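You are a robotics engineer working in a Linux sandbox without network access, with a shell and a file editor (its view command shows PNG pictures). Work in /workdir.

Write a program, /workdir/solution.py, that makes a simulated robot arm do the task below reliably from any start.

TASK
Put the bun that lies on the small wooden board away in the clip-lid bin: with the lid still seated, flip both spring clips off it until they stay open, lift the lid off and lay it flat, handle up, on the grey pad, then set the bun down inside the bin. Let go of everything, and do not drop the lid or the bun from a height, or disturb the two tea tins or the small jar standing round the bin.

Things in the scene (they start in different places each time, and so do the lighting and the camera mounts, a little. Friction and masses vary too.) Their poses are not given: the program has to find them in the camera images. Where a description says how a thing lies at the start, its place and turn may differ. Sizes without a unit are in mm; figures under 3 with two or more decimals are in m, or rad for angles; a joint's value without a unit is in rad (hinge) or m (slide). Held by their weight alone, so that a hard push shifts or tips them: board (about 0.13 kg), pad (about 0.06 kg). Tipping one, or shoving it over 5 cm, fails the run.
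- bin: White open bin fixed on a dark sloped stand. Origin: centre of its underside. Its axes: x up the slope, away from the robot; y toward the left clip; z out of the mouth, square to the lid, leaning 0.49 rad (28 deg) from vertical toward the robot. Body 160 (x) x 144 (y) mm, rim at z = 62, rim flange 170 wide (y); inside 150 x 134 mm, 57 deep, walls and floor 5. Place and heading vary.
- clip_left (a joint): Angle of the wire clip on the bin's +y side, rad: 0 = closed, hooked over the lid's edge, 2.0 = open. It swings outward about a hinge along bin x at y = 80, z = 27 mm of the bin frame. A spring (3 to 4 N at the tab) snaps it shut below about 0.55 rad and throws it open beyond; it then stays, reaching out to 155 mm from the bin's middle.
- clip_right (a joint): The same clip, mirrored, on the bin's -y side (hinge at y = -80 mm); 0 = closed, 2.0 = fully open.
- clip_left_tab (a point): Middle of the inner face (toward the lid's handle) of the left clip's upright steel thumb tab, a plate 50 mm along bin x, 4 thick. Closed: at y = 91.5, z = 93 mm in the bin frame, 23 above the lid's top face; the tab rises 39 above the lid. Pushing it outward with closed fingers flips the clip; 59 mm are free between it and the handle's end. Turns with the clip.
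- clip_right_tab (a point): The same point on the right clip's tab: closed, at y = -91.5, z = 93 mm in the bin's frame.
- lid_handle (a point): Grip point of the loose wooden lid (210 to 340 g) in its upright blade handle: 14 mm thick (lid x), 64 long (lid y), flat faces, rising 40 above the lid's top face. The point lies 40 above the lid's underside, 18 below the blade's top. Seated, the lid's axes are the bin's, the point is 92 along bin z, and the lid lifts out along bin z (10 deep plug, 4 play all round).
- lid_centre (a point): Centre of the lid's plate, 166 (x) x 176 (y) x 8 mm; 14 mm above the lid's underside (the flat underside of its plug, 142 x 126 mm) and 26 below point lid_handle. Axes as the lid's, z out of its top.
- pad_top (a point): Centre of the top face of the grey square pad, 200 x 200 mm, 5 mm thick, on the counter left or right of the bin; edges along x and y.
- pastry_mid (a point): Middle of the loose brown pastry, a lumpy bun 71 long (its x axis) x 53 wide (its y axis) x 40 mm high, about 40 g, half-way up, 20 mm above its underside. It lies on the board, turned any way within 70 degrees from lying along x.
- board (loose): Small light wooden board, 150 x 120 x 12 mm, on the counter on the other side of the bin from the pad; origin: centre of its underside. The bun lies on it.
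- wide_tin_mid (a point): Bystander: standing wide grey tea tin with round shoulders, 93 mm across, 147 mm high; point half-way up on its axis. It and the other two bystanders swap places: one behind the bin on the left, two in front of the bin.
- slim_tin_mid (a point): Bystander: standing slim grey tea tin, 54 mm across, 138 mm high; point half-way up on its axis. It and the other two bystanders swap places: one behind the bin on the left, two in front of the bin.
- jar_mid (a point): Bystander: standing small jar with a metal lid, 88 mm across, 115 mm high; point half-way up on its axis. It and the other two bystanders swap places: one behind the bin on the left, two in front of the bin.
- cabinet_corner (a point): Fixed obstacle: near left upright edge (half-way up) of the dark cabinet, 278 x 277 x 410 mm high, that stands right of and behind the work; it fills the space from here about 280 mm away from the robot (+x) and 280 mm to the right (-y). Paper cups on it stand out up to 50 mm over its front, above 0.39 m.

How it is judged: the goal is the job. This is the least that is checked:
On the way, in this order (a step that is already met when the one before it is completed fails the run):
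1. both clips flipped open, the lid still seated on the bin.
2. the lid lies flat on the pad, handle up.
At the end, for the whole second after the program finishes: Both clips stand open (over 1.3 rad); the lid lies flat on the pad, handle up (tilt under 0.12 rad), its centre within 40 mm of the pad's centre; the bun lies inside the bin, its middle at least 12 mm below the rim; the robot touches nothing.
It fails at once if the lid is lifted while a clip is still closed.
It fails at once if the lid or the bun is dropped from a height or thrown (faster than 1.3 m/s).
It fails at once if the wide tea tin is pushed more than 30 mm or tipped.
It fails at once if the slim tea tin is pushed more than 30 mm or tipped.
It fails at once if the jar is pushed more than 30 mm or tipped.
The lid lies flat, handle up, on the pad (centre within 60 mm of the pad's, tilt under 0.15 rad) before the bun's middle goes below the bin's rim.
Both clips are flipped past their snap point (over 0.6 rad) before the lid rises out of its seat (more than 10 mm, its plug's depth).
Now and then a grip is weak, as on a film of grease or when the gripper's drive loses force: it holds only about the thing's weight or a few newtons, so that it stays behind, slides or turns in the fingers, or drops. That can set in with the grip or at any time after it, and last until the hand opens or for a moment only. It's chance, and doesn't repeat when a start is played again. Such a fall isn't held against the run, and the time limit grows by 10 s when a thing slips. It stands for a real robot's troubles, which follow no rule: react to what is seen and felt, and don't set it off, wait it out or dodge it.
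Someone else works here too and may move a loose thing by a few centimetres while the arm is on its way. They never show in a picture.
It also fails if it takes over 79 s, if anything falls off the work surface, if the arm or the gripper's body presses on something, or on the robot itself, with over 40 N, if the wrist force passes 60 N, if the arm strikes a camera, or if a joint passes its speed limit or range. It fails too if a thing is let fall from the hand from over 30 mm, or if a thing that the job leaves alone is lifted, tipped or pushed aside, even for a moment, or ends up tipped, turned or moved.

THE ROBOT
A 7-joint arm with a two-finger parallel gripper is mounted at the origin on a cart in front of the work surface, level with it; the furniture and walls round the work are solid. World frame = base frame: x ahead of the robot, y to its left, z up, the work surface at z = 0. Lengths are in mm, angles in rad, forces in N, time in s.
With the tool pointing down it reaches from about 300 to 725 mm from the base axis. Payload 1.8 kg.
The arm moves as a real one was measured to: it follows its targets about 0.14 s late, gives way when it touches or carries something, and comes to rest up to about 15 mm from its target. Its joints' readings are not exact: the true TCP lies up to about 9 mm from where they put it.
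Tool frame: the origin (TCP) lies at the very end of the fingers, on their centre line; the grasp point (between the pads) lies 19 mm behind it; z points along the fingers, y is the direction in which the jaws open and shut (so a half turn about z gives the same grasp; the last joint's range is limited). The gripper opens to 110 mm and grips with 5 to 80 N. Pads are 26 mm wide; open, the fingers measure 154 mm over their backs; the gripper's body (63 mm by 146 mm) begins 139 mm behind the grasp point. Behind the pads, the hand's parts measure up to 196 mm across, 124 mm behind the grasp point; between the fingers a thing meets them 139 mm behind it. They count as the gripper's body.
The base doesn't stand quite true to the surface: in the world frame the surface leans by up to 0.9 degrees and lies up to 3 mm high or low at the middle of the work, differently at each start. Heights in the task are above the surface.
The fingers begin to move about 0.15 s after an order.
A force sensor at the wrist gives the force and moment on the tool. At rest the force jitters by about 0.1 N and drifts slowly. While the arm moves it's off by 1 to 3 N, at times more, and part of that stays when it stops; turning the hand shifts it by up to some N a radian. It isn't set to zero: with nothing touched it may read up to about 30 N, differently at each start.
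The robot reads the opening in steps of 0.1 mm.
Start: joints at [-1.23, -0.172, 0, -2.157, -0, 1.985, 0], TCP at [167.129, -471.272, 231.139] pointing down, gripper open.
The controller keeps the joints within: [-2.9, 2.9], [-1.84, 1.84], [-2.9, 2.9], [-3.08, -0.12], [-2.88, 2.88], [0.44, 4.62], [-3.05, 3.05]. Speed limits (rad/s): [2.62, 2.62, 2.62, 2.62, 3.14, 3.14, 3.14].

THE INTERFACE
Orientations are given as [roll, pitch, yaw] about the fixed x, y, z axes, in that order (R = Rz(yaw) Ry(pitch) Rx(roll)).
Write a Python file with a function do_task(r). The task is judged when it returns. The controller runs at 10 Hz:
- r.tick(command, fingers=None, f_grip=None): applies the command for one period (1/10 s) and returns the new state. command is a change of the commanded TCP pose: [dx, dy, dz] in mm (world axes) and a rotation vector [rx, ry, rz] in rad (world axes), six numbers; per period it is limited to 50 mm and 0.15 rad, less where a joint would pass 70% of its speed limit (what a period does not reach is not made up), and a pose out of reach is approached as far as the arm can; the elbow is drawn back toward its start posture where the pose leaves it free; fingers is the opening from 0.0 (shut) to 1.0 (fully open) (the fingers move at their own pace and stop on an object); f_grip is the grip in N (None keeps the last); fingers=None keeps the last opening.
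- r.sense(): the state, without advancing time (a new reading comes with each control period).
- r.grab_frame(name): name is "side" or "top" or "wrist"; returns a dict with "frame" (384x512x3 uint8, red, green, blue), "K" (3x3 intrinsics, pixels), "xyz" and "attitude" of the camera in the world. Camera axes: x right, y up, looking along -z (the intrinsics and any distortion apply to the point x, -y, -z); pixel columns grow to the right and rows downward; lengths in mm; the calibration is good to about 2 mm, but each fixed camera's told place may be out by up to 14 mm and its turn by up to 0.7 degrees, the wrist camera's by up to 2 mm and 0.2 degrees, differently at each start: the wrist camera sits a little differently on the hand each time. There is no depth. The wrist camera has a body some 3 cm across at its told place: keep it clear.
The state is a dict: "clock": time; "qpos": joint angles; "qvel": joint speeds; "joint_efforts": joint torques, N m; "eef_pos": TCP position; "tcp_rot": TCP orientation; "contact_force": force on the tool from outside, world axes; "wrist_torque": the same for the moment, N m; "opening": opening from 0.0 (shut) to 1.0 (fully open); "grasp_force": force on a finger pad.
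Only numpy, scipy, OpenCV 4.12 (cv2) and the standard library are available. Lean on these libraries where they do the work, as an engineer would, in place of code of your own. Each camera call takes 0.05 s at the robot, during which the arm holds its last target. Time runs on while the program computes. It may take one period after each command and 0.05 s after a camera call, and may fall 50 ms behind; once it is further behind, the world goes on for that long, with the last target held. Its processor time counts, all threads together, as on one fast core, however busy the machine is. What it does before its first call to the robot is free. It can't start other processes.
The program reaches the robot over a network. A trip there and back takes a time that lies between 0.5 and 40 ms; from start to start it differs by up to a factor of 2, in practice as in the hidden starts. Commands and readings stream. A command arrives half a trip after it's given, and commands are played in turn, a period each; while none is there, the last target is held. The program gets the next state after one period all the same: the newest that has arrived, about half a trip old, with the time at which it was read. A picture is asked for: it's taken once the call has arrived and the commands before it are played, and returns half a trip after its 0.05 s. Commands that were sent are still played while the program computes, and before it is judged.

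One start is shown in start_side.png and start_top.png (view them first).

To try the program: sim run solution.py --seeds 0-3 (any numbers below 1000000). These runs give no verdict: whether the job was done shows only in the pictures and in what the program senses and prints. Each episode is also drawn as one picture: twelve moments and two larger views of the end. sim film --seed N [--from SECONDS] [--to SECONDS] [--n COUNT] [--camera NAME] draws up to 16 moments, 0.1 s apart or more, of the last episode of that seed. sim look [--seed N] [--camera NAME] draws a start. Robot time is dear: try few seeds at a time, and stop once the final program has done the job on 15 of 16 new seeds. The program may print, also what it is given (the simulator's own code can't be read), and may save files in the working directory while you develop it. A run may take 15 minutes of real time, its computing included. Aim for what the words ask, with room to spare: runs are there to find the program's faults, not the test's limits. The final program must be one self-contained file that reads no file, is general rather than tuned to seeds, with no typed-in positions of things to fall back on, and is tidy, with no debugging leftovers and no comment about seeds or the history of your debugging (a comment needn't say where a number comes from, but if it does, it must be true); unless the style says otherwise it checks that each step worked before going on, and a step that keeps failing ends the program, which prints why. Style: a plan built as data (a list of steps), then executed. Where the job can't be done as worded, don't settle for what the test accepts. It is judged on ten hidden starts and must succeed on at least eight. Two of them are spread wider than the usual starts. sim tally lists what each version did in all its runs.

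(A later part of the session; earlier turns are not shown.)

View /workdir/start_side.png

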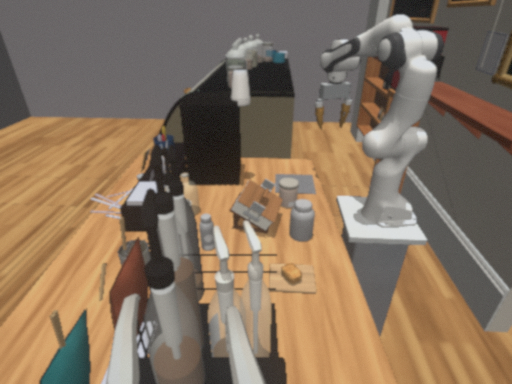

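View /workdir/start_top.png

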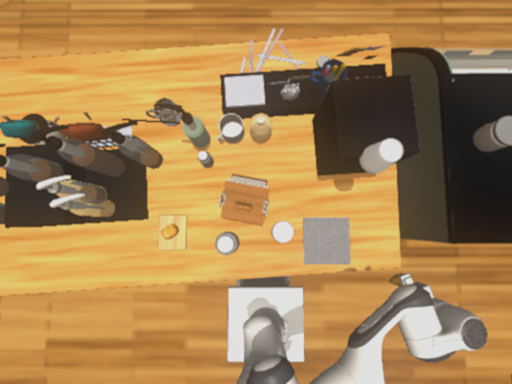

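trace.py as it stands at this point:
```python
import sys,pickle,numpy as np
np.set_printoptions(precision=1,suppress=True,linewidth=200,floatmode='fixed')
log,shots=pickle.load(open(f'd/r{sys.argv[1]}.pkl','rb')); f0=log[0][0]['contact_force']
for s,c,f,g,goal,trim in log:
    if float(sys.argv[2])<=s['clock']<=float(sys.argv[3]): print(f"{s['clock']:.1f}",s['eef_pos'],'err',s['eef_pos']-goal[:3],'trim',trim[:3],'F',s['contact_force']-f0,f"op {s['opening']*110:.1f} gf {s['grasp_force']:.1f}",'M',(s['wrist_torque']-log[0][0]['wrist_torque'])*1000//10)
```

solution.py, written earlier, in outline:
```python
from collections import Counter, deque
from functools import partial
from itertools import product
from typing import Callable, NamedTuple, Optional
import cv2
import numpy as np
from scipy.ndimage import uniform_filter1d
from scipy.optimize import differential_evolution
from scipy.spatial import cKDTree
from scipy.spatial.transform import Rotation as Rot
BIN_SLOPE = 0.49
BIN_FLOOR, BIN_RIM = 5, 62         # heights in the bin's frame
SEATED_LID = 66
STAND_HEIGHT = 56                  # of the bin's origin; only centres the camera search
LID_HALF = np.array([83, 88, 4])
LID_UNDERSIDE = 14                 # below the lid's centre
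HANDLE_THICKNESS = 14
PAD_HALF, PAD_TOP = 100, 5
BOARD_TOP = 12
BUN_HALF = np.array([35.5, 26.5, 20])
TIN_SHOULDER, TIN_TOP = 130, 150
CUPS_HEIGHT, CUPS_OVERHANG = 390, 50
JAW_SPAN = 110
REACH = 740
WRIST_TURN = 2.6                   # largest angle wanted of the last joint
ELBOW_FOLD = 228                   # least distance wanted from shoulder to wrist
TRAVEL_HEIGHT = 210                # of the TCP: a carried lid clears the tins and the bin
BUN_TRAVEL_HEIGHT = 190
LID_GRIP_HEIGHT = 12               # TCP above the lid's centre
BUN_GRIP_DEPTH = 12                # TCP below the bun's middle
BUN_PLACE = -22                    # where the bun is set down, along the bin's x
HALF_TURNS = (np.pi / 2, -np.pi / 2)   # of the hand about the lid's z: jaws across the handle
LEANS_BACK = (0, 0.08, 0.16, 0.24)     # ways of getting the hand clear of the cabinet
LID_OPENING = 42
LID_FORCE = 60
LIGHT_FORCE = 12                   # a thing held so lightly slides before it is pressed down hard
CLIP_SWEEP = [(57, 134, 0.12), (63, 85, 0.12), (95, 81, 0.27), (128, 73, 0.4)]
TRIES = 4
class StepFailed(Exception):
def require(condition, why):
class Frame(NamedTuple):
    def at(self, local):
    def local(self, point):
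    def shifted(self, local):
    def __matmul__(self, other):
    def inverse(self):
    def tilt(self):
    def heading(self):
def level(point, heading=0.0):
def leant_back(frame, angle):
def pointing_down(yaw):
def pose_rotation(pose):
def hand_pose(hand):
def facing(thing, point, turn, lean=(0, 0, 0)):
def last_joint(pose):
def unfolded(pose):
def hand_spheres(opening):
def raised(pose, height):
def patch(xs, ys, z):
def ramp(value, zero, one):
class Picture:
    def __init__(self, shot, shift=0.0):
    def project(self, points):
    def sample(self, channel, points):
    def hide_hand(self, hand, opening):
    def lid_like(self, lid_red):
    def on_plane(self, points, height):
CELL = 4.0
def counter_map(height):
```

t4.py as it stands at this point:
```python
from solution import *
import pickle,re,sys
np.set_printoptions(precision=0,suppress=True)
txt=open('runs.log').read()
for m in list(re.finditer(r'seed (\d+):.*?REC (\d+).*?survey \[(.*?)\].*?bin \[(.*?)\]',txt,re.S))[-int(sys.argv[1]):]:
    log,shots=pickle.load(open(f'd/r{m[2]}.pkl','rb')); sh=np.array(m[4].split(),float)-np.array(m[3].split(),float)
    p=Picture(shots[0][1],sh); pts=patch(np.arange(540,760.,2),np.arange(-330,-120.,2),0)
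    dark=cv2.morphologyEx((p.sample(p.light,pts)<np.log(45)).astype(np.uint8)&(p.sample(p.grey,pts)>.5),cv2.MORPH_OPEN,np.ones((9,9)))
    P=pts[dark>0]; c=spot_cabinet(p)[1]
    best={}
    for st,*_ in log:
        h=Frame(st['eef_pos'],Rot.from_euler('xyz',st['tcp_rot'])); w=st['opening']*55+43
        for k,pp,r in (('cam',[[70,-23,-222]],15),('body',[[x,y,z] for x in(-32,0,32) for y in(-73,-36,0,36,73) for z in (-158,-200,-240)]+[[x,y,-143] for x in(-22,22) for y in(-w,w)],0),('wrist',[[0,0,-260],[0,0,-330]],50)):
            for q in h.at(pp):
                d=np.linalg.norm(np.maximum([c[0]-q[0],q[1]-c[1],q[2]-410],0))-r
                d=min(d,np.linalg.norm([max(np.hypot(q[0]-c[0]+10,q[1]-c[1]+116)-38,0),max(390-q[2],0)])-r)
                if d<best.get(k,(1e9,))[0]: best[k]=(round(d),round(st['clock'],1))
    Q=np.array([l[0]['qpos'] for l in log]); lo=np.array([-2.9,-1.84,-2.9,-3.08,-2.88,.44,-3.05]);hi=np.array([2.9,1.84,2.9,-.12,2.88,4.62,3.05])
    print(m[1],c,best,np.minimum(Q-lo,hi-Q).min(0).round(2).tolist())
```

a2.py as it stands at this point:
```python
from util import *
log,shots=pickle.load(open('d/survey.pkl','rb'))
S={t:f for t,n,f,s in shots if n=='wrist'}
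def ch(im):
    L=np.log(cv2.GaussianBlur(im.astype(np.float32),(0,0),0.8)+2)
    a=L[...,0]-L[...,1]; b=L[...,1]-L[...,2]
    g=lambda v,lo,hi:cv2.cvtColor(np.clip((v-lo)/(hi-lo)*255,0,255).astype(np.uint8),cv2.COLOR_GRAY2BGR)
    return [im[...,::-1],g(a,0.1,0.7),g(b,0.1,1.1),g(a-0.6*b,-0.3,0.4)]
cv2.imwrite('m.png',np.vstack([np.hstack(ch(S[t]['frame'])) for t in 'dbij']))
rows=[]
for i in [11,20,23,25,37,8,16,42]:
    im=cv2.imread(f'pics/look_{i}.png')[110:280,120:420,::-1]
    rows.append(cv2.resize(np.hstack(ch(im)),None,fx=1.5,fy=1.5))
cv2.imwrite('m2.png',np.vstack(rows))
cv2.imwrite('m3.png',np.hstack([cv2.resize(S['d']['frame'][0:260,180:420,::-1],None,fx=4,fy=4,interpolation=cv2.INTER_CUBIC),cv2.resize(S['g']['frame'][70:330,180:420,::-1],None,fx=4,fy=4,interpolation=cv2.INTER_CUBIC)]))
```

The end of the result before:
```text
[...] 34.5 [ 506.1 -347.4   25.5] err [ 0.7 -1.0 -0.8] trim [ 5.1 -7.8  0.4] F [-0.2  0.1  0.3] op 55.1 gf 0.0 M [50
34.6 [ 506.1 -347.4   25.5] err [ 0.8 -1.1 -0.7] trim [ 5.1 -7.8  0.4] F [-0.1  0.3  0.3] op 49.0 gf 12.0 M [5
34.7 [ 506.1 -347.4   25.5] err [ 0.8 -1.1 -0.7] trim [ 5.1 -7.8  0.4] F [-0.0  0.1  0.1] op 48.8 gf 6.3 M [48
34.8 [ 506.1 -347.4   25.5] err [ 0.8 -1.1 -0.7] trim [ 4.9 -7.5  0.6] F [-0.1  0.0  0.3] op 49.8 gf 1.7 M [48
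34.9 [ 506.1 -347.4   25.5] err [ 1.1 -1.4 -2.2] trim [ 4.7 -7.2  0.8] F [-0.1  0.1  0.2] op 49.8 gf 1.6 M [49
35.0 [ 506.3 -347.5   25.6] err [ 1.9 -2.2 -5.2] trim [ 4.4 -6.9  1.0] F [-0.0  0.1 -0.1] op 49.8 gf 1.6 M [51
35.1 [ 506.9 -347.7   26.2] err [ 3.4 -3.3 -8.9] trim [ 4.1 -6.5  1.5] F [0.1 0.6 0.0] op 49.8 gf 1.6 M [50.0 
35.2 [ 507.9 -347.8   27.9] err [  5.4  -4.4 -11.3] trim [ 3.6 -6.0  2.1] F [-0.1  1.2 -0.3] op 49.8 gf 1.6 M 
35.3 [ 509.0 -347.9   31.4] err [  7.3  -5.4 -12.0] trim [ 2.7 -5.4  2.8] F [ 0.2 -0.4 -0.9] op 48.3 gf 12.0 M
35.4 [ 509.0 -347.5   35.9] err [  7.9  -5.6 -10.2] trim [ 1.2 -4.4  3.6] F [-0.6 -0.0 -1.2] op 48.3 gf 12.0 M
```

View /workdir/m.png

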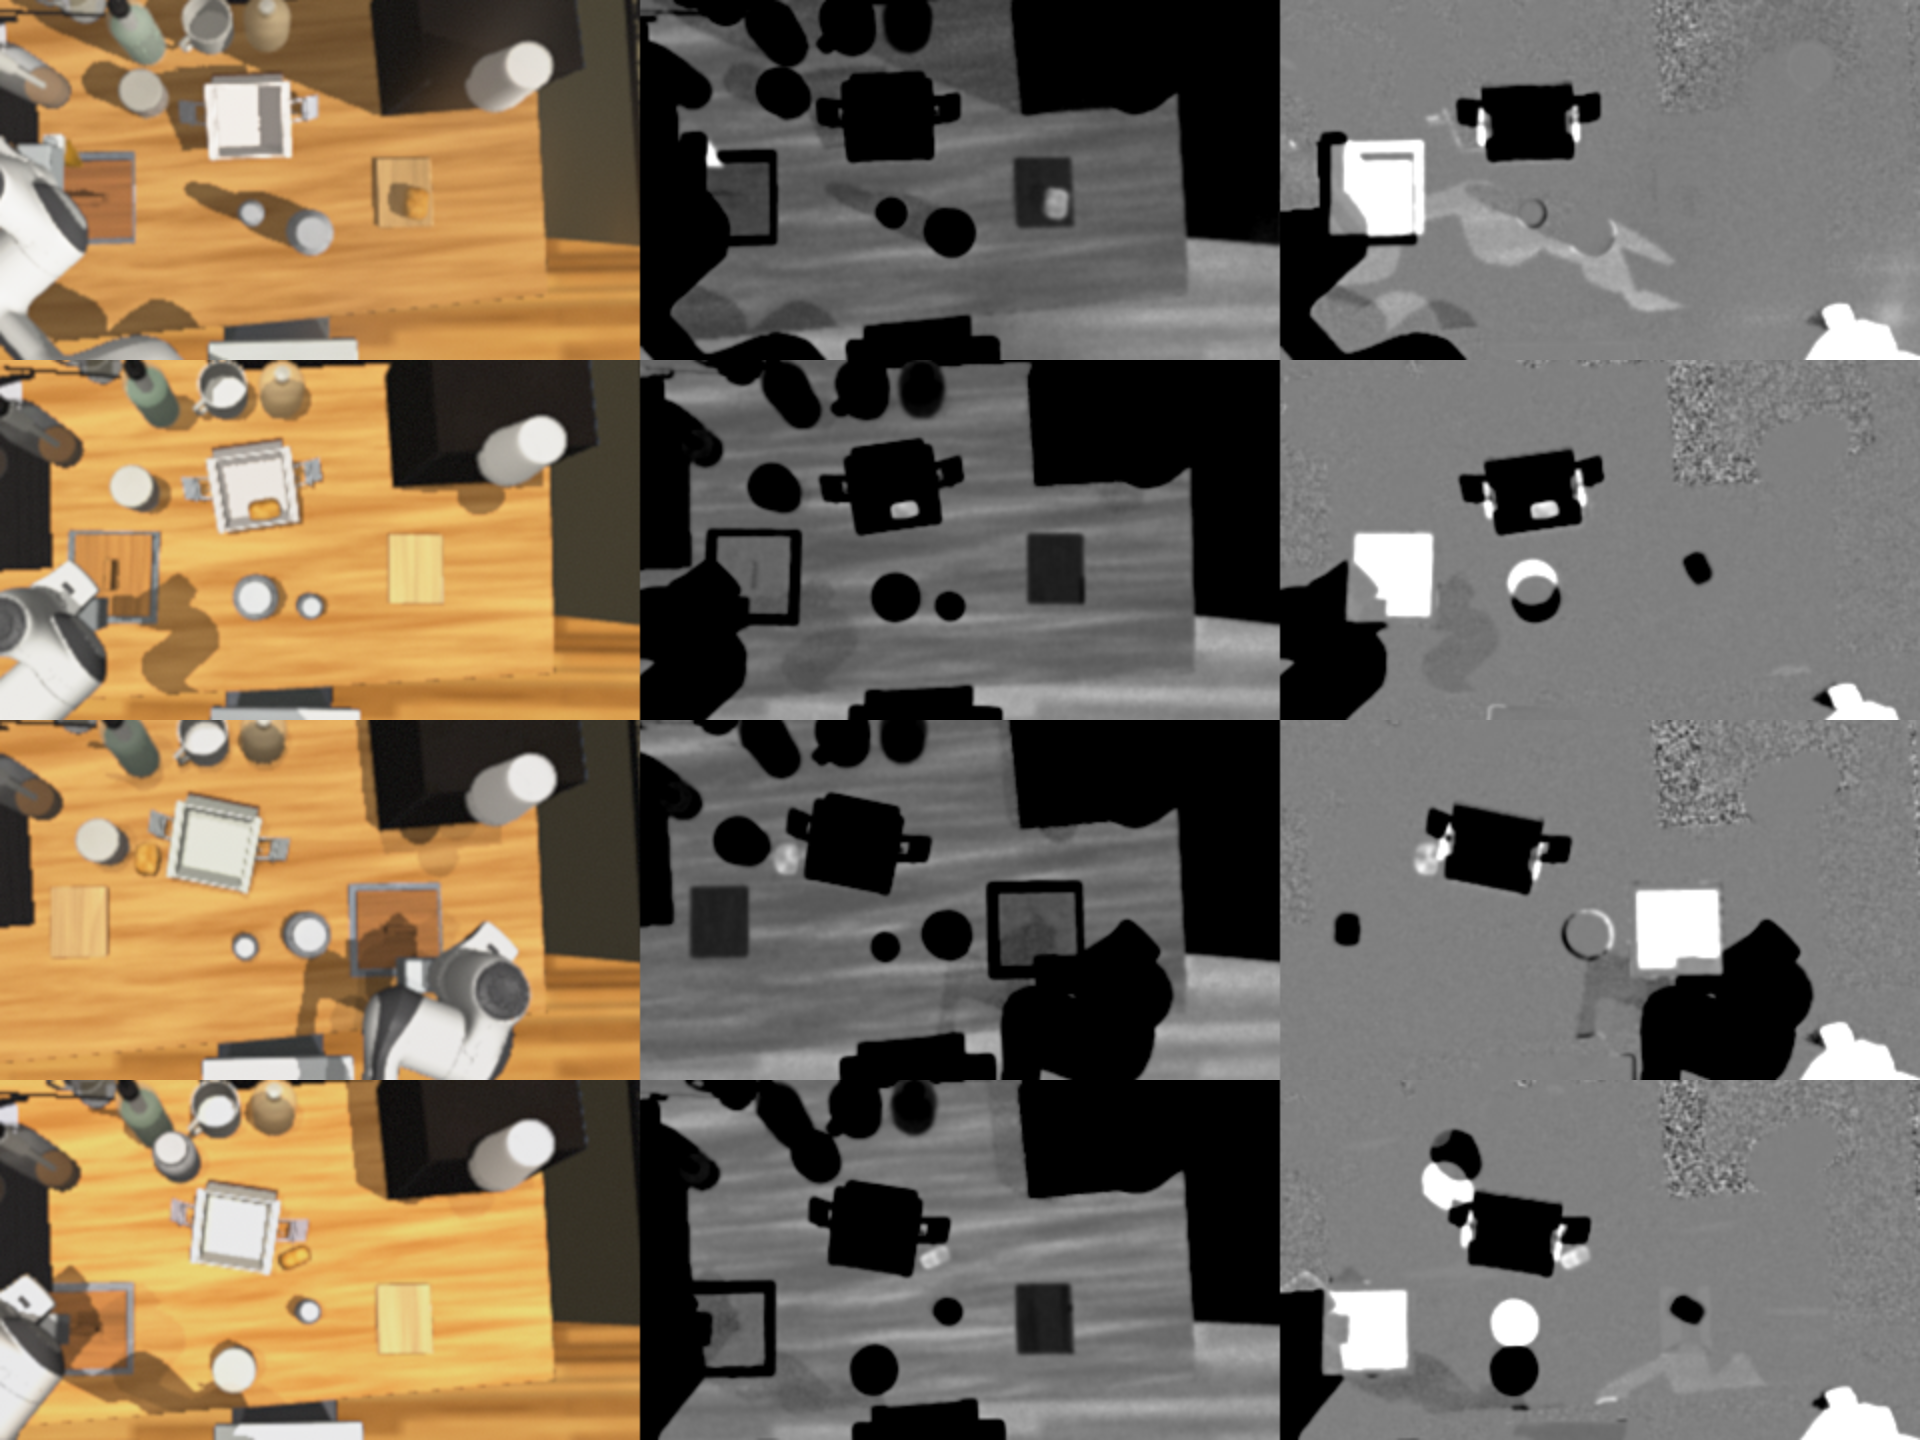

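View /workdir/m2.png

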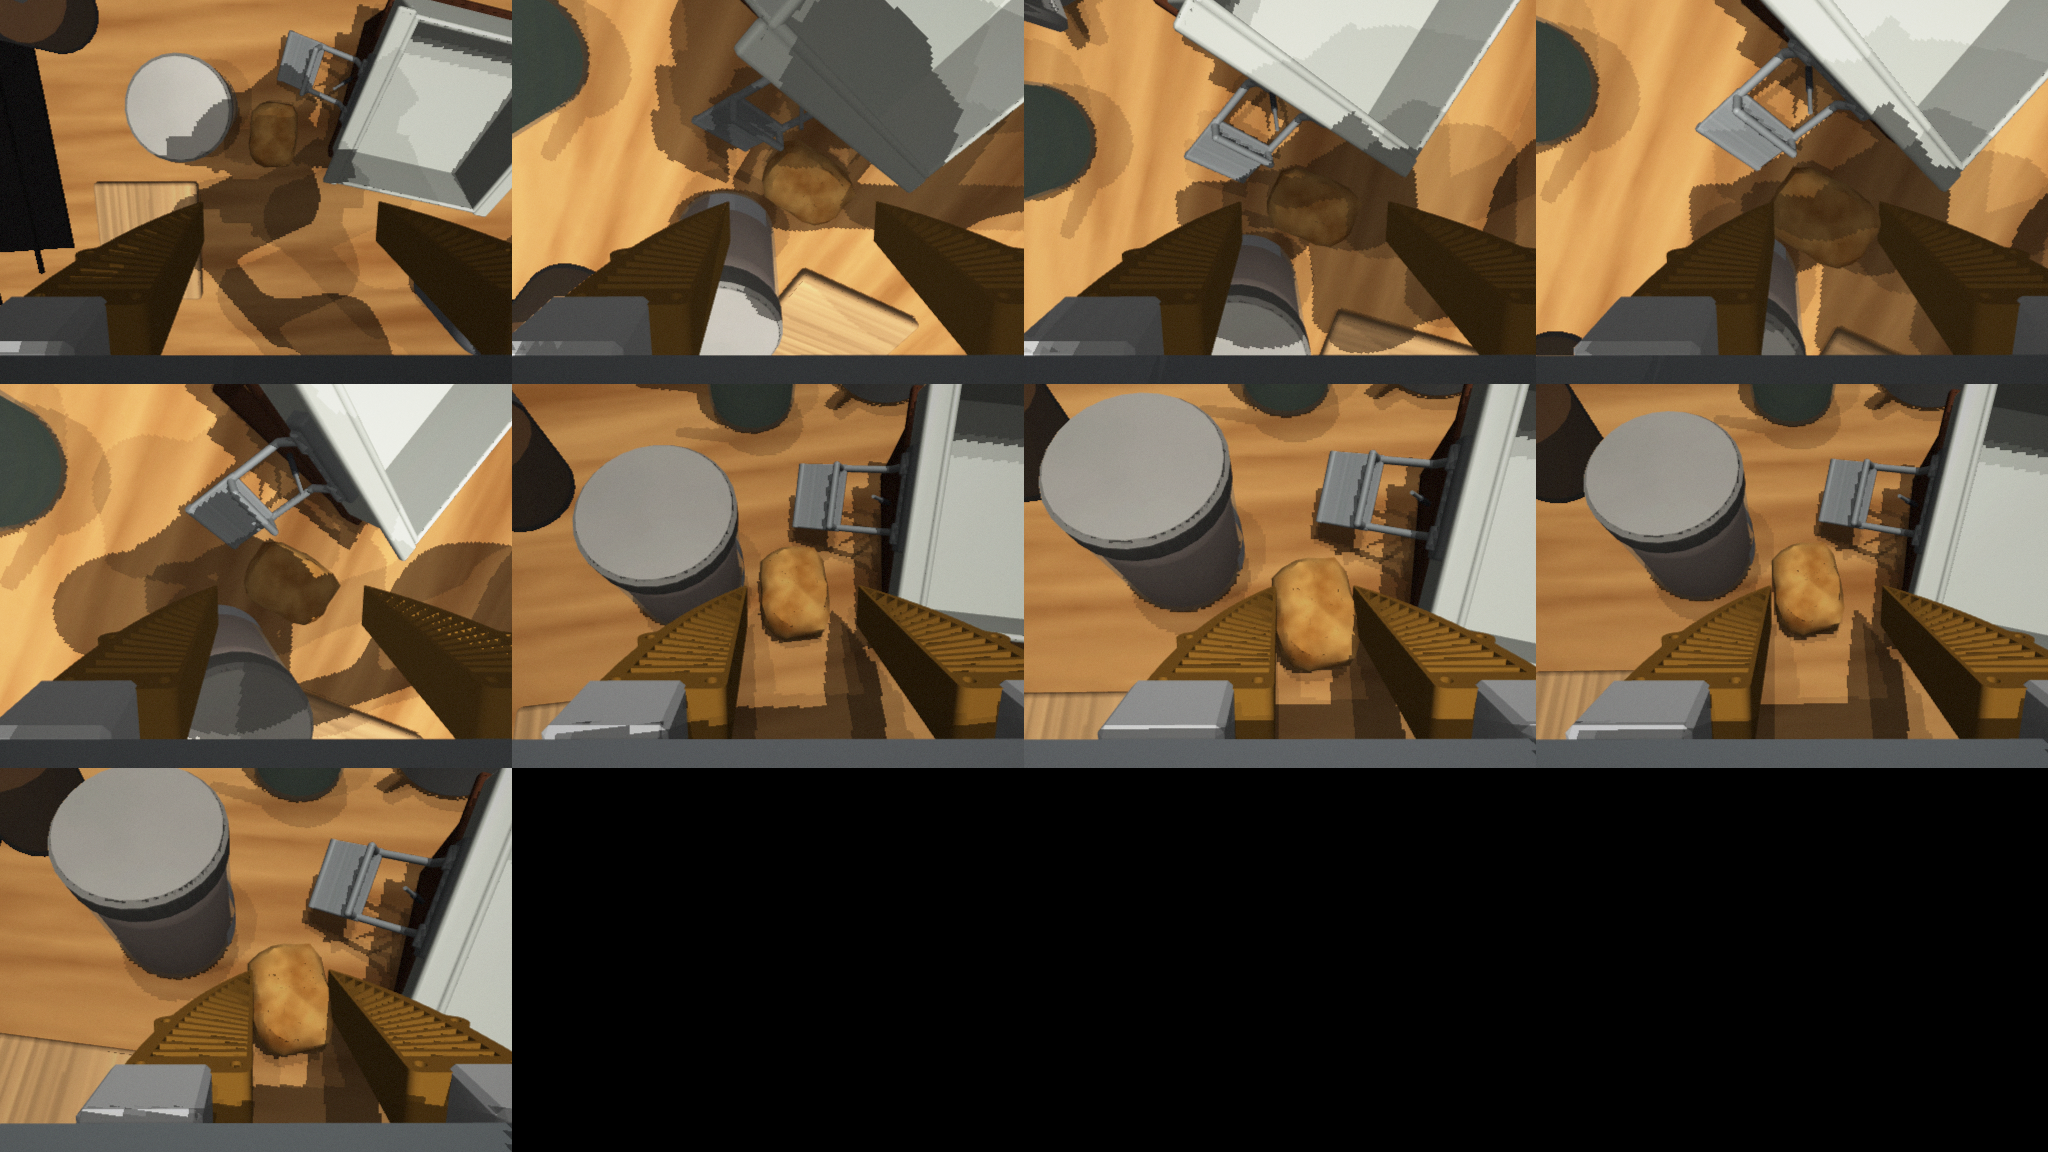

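```bash
cd /workdir; cat > tins.py <<'E'
from solution import *
import pickle,re,sys
txt=open('runs.log').read(); ims=[]
for m in list(re.finditer(r'seed (\d+): (?:ran|stopped)[^\n]*\n[^\n]*\n  printed:\n    REC (\d+)',txt))[-int(sys.argv[1]):]:
    log,shots=pickle.load(open(f'd/r{m[2]}.pkl','rb')); tops=[f for c,f,s in shots if c=='top']
    p0=Picture(tops[0]); row=[]
    for f in (tops[1],tops[-1]):
        p=Picture(f); im=np.dstack([p0.pale,p.pale,p.pale]); im=(im*255).astype(np.uint8)[110:260,160:350].copy(); row.append(im)
    im=np.hstack(row); cv2.putText(im,m[1],(2,145),0,.5,(0,255,0)); ims.append(im)
while len(ims)%4: ims.append(ims[0]*0)
cv2.imwrite('m.png',cv2.resize(np.vstack([np.hstack(ims[i:i+4]) for i in range(0,len(ims),4)]),None,fx=1.35,fy=1.35))
E
python3 tins.py 20; python3 trace.py 5736494927 3.5 9.5 | cut -c1-125; sim film --seed 5 --from 4 --to 9.5 --n 12 --camera top
```

View /workdir/m.png

```text
3.7 [454.8  81.3 273.5] err [-4.1 -3.7 -3.9] trim [0.4 1.0 1.5] F [-0.6 -1.1 -0.5] op 110.0 gf 0.0 M [ 14.0 115.0  21.0]
3.8 [456.1  82.1 274.2] err [-5.3 -5.8  0.0] trim [1.5 1.9 2.6] F [-0.5 -1.6 -0.0] op 108.4 gf 0.0 M [ 11.0 117.0  19.0]
3.9 [459.4  85.7 273.9] err [-6.8 -8.1  6.2] trim [2.2 2.6 3.6] F [ 0.1 -1.6 -0.1] op 77.8 gf 0.0 M [ 10.0 116.0  19.0]
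4.0 [464.5  91.7 270.2] err [ -8.9 -10.8  12.3] trim [2.5 3.0 3.8] F [-0.4 -1.5  0.9] op 37.4 gf 0.0 M [  8.0 117.0  18.0]
4.1 [471.7 100.0 261.8] err [-11.3 -14.1  17.0] trim [2.6 3.0 3.7] F [-0.1 -1.7  2.2] op 5.9 gf 0.0 M [  3.0 115.0  16.0]
4.2 [480.3 113.1 248.5] err [-14.8 -15.6  20.1] trim [2.5 3.1 3.5] F [-1.1 -1.7 -0.1] op 0.7 gf 0.0 M [  8.0 115.0  17.0]
4.3 [489.7 129.3 231.8] err [-17.4 -14.0  19.7] trim [2.7 2.9 3.3] F [0.8 1.0 1.0] op 0.5 gf 0.0 M [ 18.0 116.0  23.0]
4.4 [499.8 144.5 214.3] err [-17.9 -11.6  16.5] trim [3.1 2.6 3.2] F [ 1.5 -0.0  0.6] op 0.5 gf 0.0 M [ 22.0 117.0  26.0]
4.5 [509.8 156.9 198.3] err [-16.2  -9.1  11.7] trim [3.8 2.2 3.2] F [0.5 1.7 0.3] op 0.5 gf 0.0 M [ 24.0 115.0  26.0]
4.6 [518.9 166.0 185.9] err [-12.8  -6.9   7.0] trim [4.9 1.8 3.5] F [-0.2  0.2 -0.8] op 0.5 gf 0.0 M [ 20.0 113.0  26.0]
4.7 [526.8 172.1 177.7] err [-8.3 -4.9  3.4] trim [6.1 1.6 3.9] F [ 1.1 -0.3 -1.2] op 0.5 gf 0.0 M [ 18.0 109.0  26.0]
4.8 [532.7 175.6 173.7] err [-3.2 -2.5  0.6] trim [7.2 1.6 4.4] F [ 0.1  0.2 -0.5] op 0.5 gf 0.0 M [ 15.0 107.0  25.0]
4.9 [536.5 177.6 172.7] err [ 0.5 -0.6 -0.3] trim [7.8 1.9 4.6] F [-0.4  0.0  0.0] op 0.5 gf 0.0 M [ 16.0 109.0  25.0]
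5.0 [538.5 177.9 173.7] err [ 2.6 -0.2  0.6] trim [7.7 2.1 4.7] F [-0.4 -0.4 -0.2] op 0.5 gf 0.0 M [ 14.0 108.0  23.0]
5.1 [539.5 177.3 174.4] err [ 2.9 -0.7  2.6] trim [7.0 2.2 4.5] F [-0.3 -0.2 -0.0] op 0.5 gf 0.0 M [ 18.0 114.0  24.0]
5.2 [540.2 176.7 174.7] err [ 2.3 -1.1  5.3] trim [6.0 2.4 4.0] F [ 0.3 -0.8  0.4] op 0.5 gf 0.0 M [ 15.0 112.0  22.0]
5.3 [541.1 176.3 173.7] err [ 1.2 -1.1  8.0] trim [5.1 2.8 3.2] F [-0.0 -0.8  0.4] op 0.5 gf 0.0 M [ 17.0 114.0  22.0]
5.4 [542.5 175.7 170.6] err [ 0.1 -1.1  9.8] trim [4.1 3.2 2.2] F [-0.3  0.0  0.0] op 0.5 gf 0.0 M [ 15.0 111.0  23.0]
5.5 [544.1 175.0 164.8] err [-1.5 -1.2 10.3] trim [3.2 3.6 1.3] F [-0.0 -0.0 -0.7] op 0.5 gf 0.0 M [ 15.0 112.0  22.0]
5.6 [545.4 174.3 157.0] err [-3.5 -1.3  8.6] trim [2.6 4.1 0.6] F [ 0.7 -1.0 -0.3] op 0.5 gf 0.0 M [ 15.0 112.0  24.0]
5.7 [546.4 173.6 148.3] err [-5.7 -1.4  6.1] trim [2.5 4.6 0.3] F [-0.9 -1.3 -0.8] op 0.5 gf 0.0 M [ 14.0 116.0  22.0]
5.8 [547.9 172.9 140.7] err [-6.8 -1.5  3.4] trim [3.1 5.2 0.4] F [-0.7 -0.6 -0.4] op 0.5 gf 0.0 M [ 14.0 117.0  22.0]
5.9 [550.8 172.5 135.5] err [-5.9 -1.6  1.9] trim [4.3 5.7 0.7] F [-0.3 -1.3  0.7] op 0.5 gf 0.0 M [ 14.0 116.0  22.0]
6.0 [554.5 172.4 132.5] err [-3.4 -1.4  1.4] trim [5.4 6.2 1.1] F [-0.5 -1.0  0.4] op 0.5 gf 0.0 M [ 13.0 112.0  22.0]
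6.1 [557.9 172.9 130.9] err [-0.7 -0.8  1.1] trim [6.0 6.6 1.3] F [ 0.2 -1.1 -0.2] op 0.5 gf 0.0 M [ 12.0 109.0  23.0]
6.2 [559.9 174.0 130.0] err [1.3 0.3 0.2] trim [6.1 6.9 1.2] F [ 0.2 -0.9  0.1] op 0.5 gf 0.0 M [ 11.0 110.0  22.0]
6.3 [560.3 175.0 129.5] err [ 1.7  1.3 -0.3] trim [5.7 6.8 1.1] F [-0.0 -0.8 -0.2] op 0.5 gf 0.0 M [ 14.0 111.0  24.0]
6.4 [560.2 175.9 129.6] err [ 1.6  2.2 -0.2] trim [5.3 6.4 1.2] F [-0.1 -0.8 -0.0] op 0.5 gf 0.0 M [ 14.0 110.0  24.0]
6.5 [560.1 176.5 129.9] err [1.5 2.8 0.0] trim [4.8 5.8 1.3] F [ 0.0 -0.7 -0.3] op 0.5 gf 0.0 M [ 14.0 113.0  22.0]
6.6 [560.2 176.8 130.2] err [1.3 1.9 0.4] trim [4.4 5.0 1.3] F [-0.2 -1.5 -0.0] op 0.5 gf 0.0 M [ 12.0 112.0  22.0]
6.7 [560.2 177.4 130.4] err [0.8 0.2 0.9] trim [4.0 4.4 1.2] F [ 0.6 -1.1  0.1] op 0.5 gf 0.0 M [  9.0 111.0  22.0]
6.8 [559.7 179.0 130.3] err [-0.5 -1.7  1.1] trim [3.7 4.0 0.9] F [-0.5 -2.2 -0.2] op 0.5 gf 0.0 M [  8.0 112.0  20.0]
6.9 [559.1 182.0 129.8] err [-2.1 -3.3  0.9] trim [3.7 3.9 0.7] F [-0.1 -0.7 -0.9] op 0.5 gf 0.0 M [  8.0 116.0  20.0]
7.0 [559.1 186.7 129.3] err [-3.4 -4.5  0.9] trim [4.1 3.9 0.5] F [-0.2 -1.2 -0.9] op 0.5 gf 0.0 M [ 10.0 115.0  21.0]
7.1 [560.0 190.0 128.7] err [-3.9 -7.0  1.0] trim [4.7 3.8 0.4] F [-1.7 -2.9  0.9] op 0.5 gf 1.2 M [-48.0 140.0 -13.0]
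7.2 [561.2 192.4 127.9] err [ -4.1 -10.5   0.8] trim [5.3 3.9 0.3] F [-2.5 -3.7  0.9] op 0.5 gf 1.4 M [-67.0 153.0 -23.0]
7.3 [562.8 196.5 126.8] err [ -3.9 -12.1   0.4] trim [5.8 4.3 0.4] F [-1.4 -4.4  0.3] op 0.5 gf 1.5 M [-66.0 151.0 -21.0]
7.4 [564.8 202.3 125.4] err [ -3.4 -12.0  -0.2] trim [6.2 4.8 0.6] F [-1.2 -2.8  0.7] op 0.5 gf 1.2 M [-48.0 140.0 -13.0]
7.5 [567.1 210.0 124.7] err [ -2.6 -10.0   0.1] trim [6.4 5.3 1.0] F [ 0.1 -3.4 -0.1] op 0.5 gf 0.5 M [-25.0 122.0   2.0]
7.6 [569.6 219.6 124.6] err [-1.7 -6.2  1.0] trim [6.5 5.8 1.3] F [-0.5 -1.0  0.6] op 0.5 gf 0.0 M [ 11.0 111.0  23.0]
7.7 [571.5 228.8 124.4] err [-1.1 -1.7  1.7] trim [6.5 5.9 1.3] F [-0.5 -0.4 -0.1] op 0.5 gf 0.0 M [ 15.0 112.0  24.0]
7.8 [572.6 235.0 123.6] err [-1.0  1.0  1.5] trim [6.7 5.7 1.0] F [ 0.1 -0.2 -0.3] op 0.5 gf 0.0 M [ 15.0 113.0  25.0]
7.9 [573.5 238.7 122.4] err [-0.7  2.3  0.7] trim [6.9 5.2 0.7] F [-0.1 -0.8 -0.3] op 0.5 gf 0.0 M [ 15.0 113.0  25.0]
8.0 [574.7 240.6 121.1] err [ 0.1  2.9 -0.4] trim [7.0 4.5 0.5] F [-0.3 -0.5 -0.3] op 0.5 gf 0.0 M [ 17.0 113.0  25.0]
8.1 [575.8 240.8 120.0] err [ 1.2  3.0 -1.4] trim [7.0 3.5 0.6] F [ 0.2 -0.2 -0.0] op 0.5 gf 0.0 M [ 17.0 112.0  24.0]
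8.2 [576.5 239.4 119.5] err [ 1.9  1.6 -2.0] trim [6.6 2.7 1.0] F [-0.2 -1.0 -0.2] op 0.5 gf 0.0 M [ 13.0 114.0  22.0]
8.3 [577.0 238.1 119.4] err [ 2.4  0.2 -2.1] trim [6.1 2.3 1.6] F [ 0.1 -0.5  0.0] op 0.5 gf 0.0 M [ 12.0 110.0  21.0]
8.4 [577.0 238.2 119.4] err [ 4.2  0.0 -5.6] trim [5.5 2.2 2.1] F [ 0.1 -1.0 -0.2] op 0.5 gf 0.0 M [ 10.0 112.0  19.0]
8.5 [576.7 240.3 120.5] err [  7.6   1.4 -11.5] trim [5.0 2.0 2.3] F [ 0.4 -0.6 -1.2] op 0.5 gf 0.0 M [ 15.0 113.0  23.0]
8.6 [575.1 242.8 125.1] err [ 11.4   2.9 -17.2] trim [4.5 1.4 2.5] F [ 1.0  0.5 -1.6] op 0.5 gf 0.0 M [ 15.0 114.0  23.0]
8.7 [572.7 245.3 134.2] err [ 14.4   4.3 -18.3] trim [3.9 0.4 2.7] F [ 0.3 -0.6 -1.1] op 0.5 gf 0.0 M [ 18.0 117.0  22.0]
8.8 [569.9 247.3 146.7] err [ 17.0   5.2 -16.0] trim [ 2.9 -0.9  2.6] F [ 1.8 -0.7  0.7] op 0.5 gf 0.0 M [ 19.0 112.0  24.0]
8.9 [566.4 247.8 159.1] err [ 17.0   5.1 -10.3] trim [ 1.2 -2.4  2.3] F [ 0.1 -0.3  0.5] op 0.5 gf 0.0 M [ 19.0 107.0  25.0]
9.0 [561.9 246.5 167.7] err [14.2  3.5 -4.9] trim [-1.3 -4.0  1.7] F [-0.2  0.3  1.6] op 0.5 gf 0.0 M [ 20.0 108.0  26.0]
9.1 [556.8 242.4 170.7] err [ 9.9  4.3 -1.9] trim [-4.0 -4.5  1.2] F [-0.5 -0.2  0.8] op 0.5 gf 0.0 M [ 26.0 110.0  27.0]
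9.2 [551.0 233.8 169.3] err [ 5.9  5.5 -3.4] trim [-6.3 -4.1  1.6] F [-0.7  0.1  1.2] op 0.5 gf 0.0 M [ 25.0 114.0  27.0]
9.3 [546.1 221.9 167.4] err [ 3.7  8.3 -5.4] trim [-7.3 -3.9  2.3] F [-0.7 -0.1 -0.5] op 0.5 gf 0.0 M [ 27.0 116.0  27.0]
9.4 [543.3 206.8 167.3] err [ 4.5 12.9 -5.7] trim [-7.7 -3.8  3.3] F [0.6 1.3 0.5] op 0.5 gf 0.0 M [ 31.0 112.0  29.0]
9.5 [541.1 186.8 168.3] err [ 6.8 17.5 -4.8] trim [-8.0 -3.7  4.0] F [-0.2  1.1 -0.7] op 0.5 gf 0.0 M [ 27.0 108.0  29.0]
picture: /workdir/pics/part_1_5.png
```

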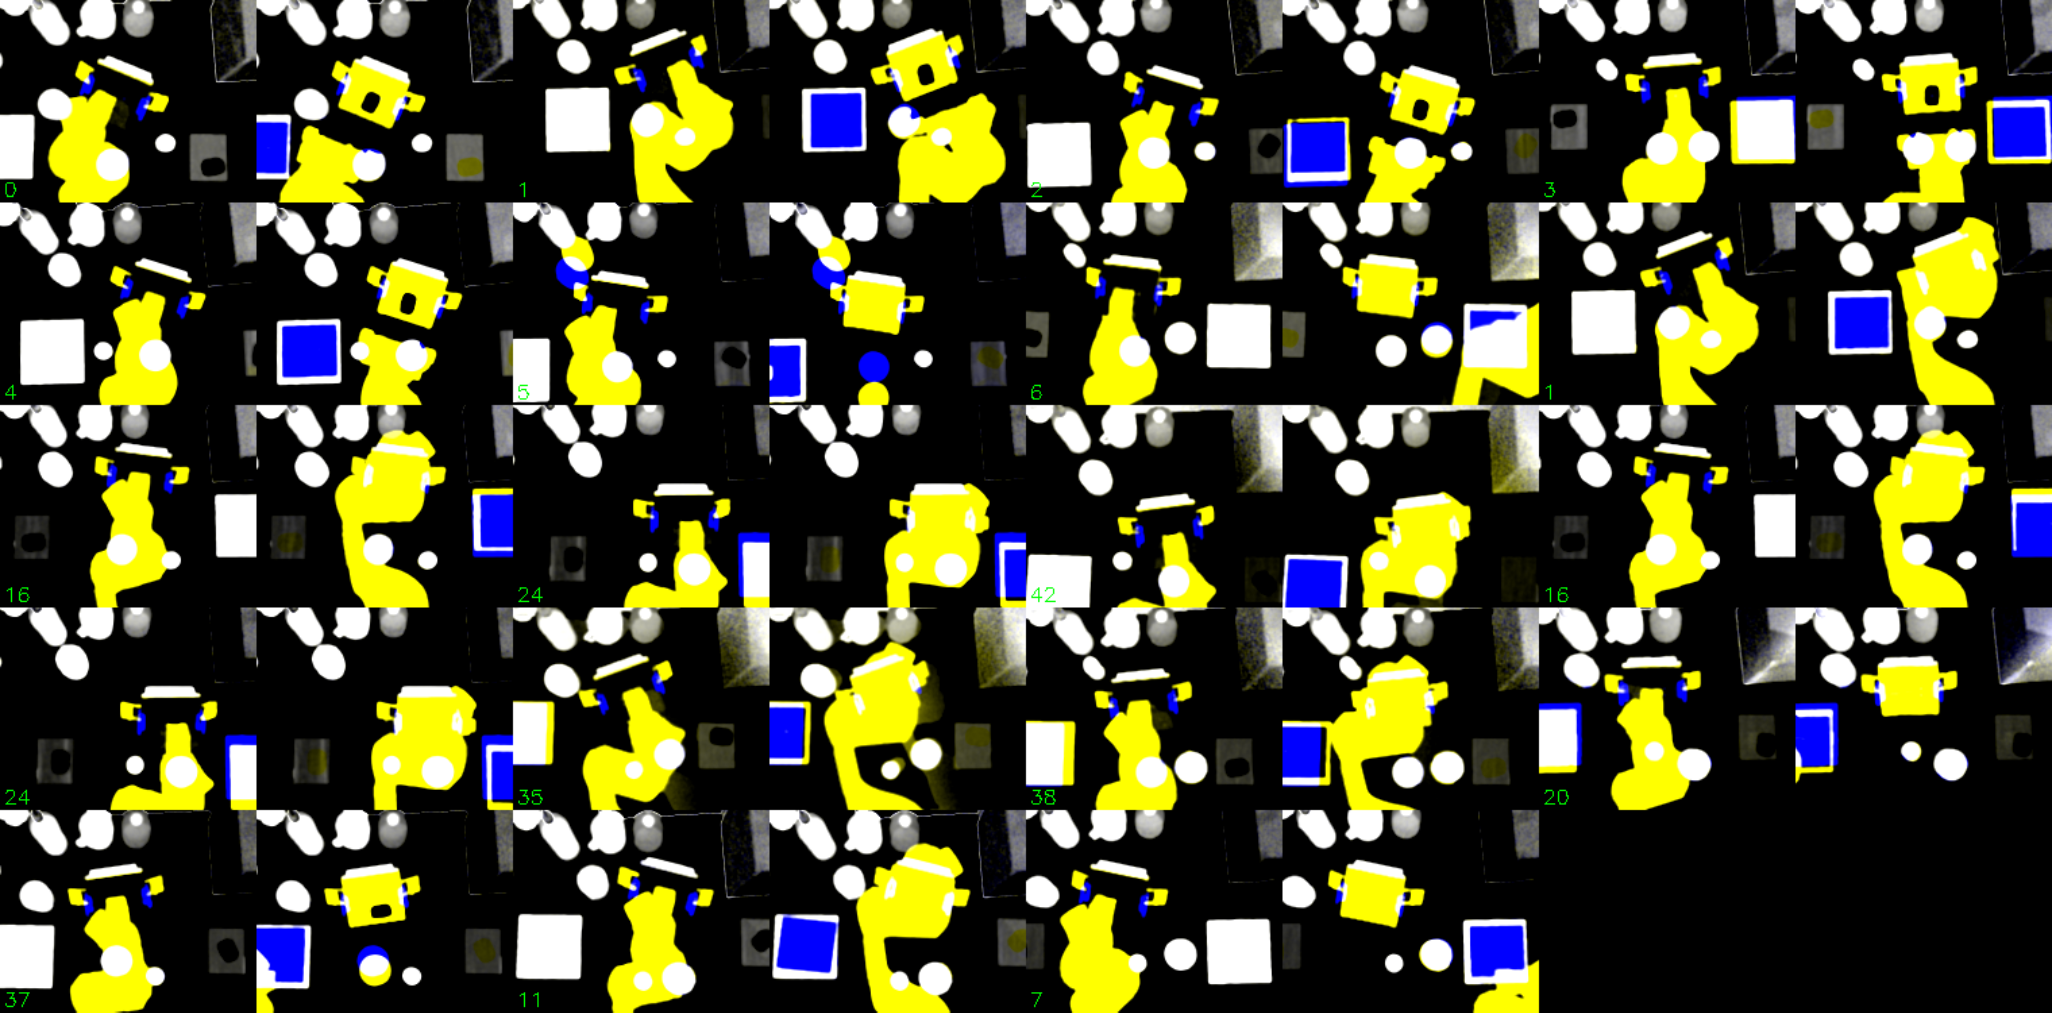

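View /workdir/pics/part_1_5.png

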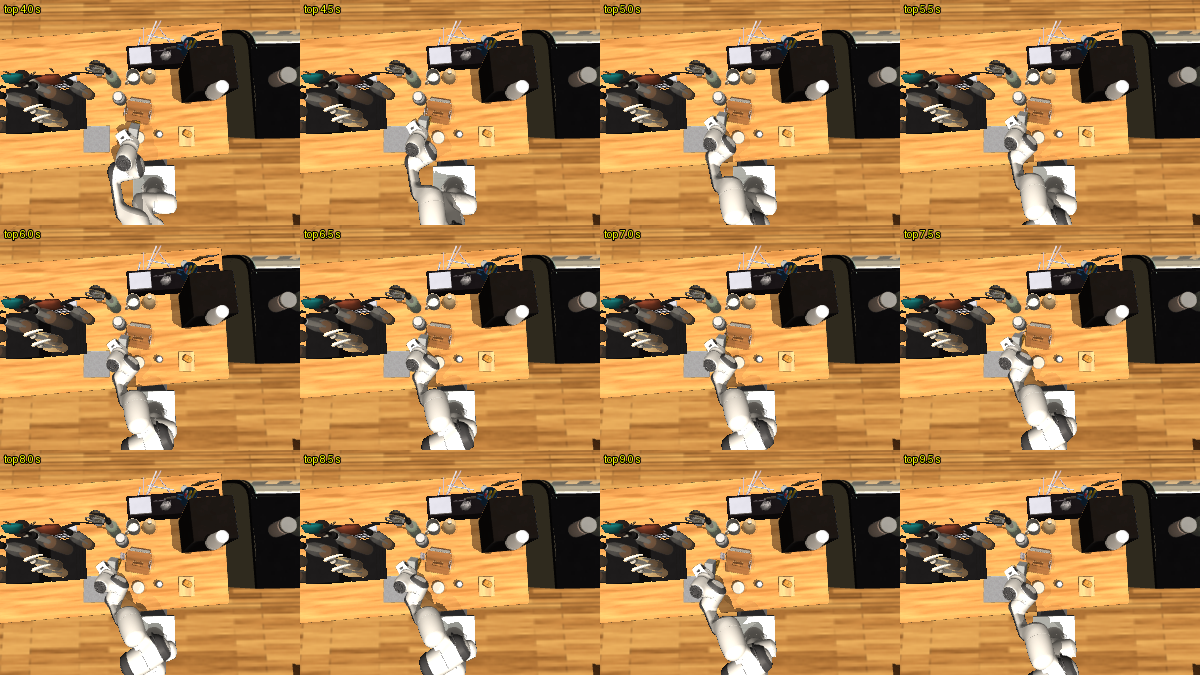

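```bash
cd /workdir; seq 43 140 | xargs -P3 -I{} sim look --seed {} --camera top >/dev/null; cat > t7.py <<'E'
from solution import *
import pickle,glob
d=pickle.load(open(glob.glob('d/p*.pkl')[0],'rb'))['top']; res=[]
Q=np.array([[x,y,z] for x in(-90,90) for y in(-92,92) for z in(0,72)]+[[x,y,z] for x in(-30,30) for y in(-102,102) for z in(25,112)],float)
for i in range(1,141):
    f=dict(d); im=cv2.imread(f'pics/look_{i}.png'); f['frame']=im[...,::-1]; pic=Picture(f); q,lid=spot_closed_bin(pic); q2,pad=spot_pad(pic)
    lid,_=fit_lid(pic,float(np.median(pic.sample(pic.red,lid.at(patch(np.linspace(-45,45,9),np.linspace(-45,45,9),4))))),lid,[10,10,.1,.001,.001,.1],True)
    B=lid.shifted([0,0,-66]); g=pic.pale.copy()
    for P in (Q[:8],Q[8:]): cv2.fillConvexPoly(g,cv2.convexHull(pic.project(B.at(P)).round().astype(np.int32)),0)
    pts=patch(np.arange(300,790,2.),np.arange(-300,450,2.),0); m=cv2.morphologyEx((pic.sample(g,pts)>.5).astype(np.uint8),cv2.MORPH_OPEN,np.ones((7,7)))
    P=pts[m>0]; P=P[np.abs(P-pad)[:,:2].max(1)>108]; out=[]
    for s in (1,-1):
        sw=np.array([[x,s*(80+o*np.cos(a)+u*np.sin(a)),27+u*np.cos(a)-o*np.sin(a)] for x in np.linspace(-25,25,6) for o in (11.5,15.5) for u in (45,60,72,82) for a in np.linspace(.6,2,15)])
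        out.append(cKDTree(P[:,:2]).query(B.at(sw)[:,:2])[0].min())
    res.append((min(out),i,out,q,q2,spot_cabinet(pic)[0],lid.heading))
res.sort()
for r in res[:22]: print(r[1],np.round(r[2],1))
print(np.min([r[3:6] for r in res],0),np.abs([r[6] for r in res]).max())
ims=[]
for r in res[:12]:
    im=cv2.resize(cv2.imread(f'pics/look_{r[1]}.png')[120:250,170:330],None,fx=3,fy=3,interpolation=cv2.INTER_CUBIC); cv2.putText(im,str(r[1]),(5,380),0,1,(0,0,0),2); ims.append(im)
cv2.imwrite('m.png',np.vstack([np.hstack(ims[i:i+4]) for i in (0,4,8)]))
E
python3 t7.py
```

View /workdir/m.png

```text
19 [1.000e-01 1.174e+02]
5 [ 0.5 75.1]
62 [48.6  0.7]
70 [ 3.9 85.6]
12 [62.4  6.8]
28 [  8.4 123.4]
42 [  9.8 127. ]
45 [ 10.  120.9]
52 [10.6 97.1]
39 [86.3 12.5]
54 [ 13.8 108.3]
74 [14.3 83.1]
11 [ 15.1 142.2]
63 [ 15.8 155.4]
104 [17.1 55.3]
125 [17.4 48.9]
92 [143.3  17.6]
96 [18.9 68.4]
35 [ 22.9 148.1]
84 [ 24.4 121.2]
67 [ 24.9 155.1]
20 [ 25.7 140.4]
[1.69821739 0.8489722  0.61941022] 0.41032364054481096
```

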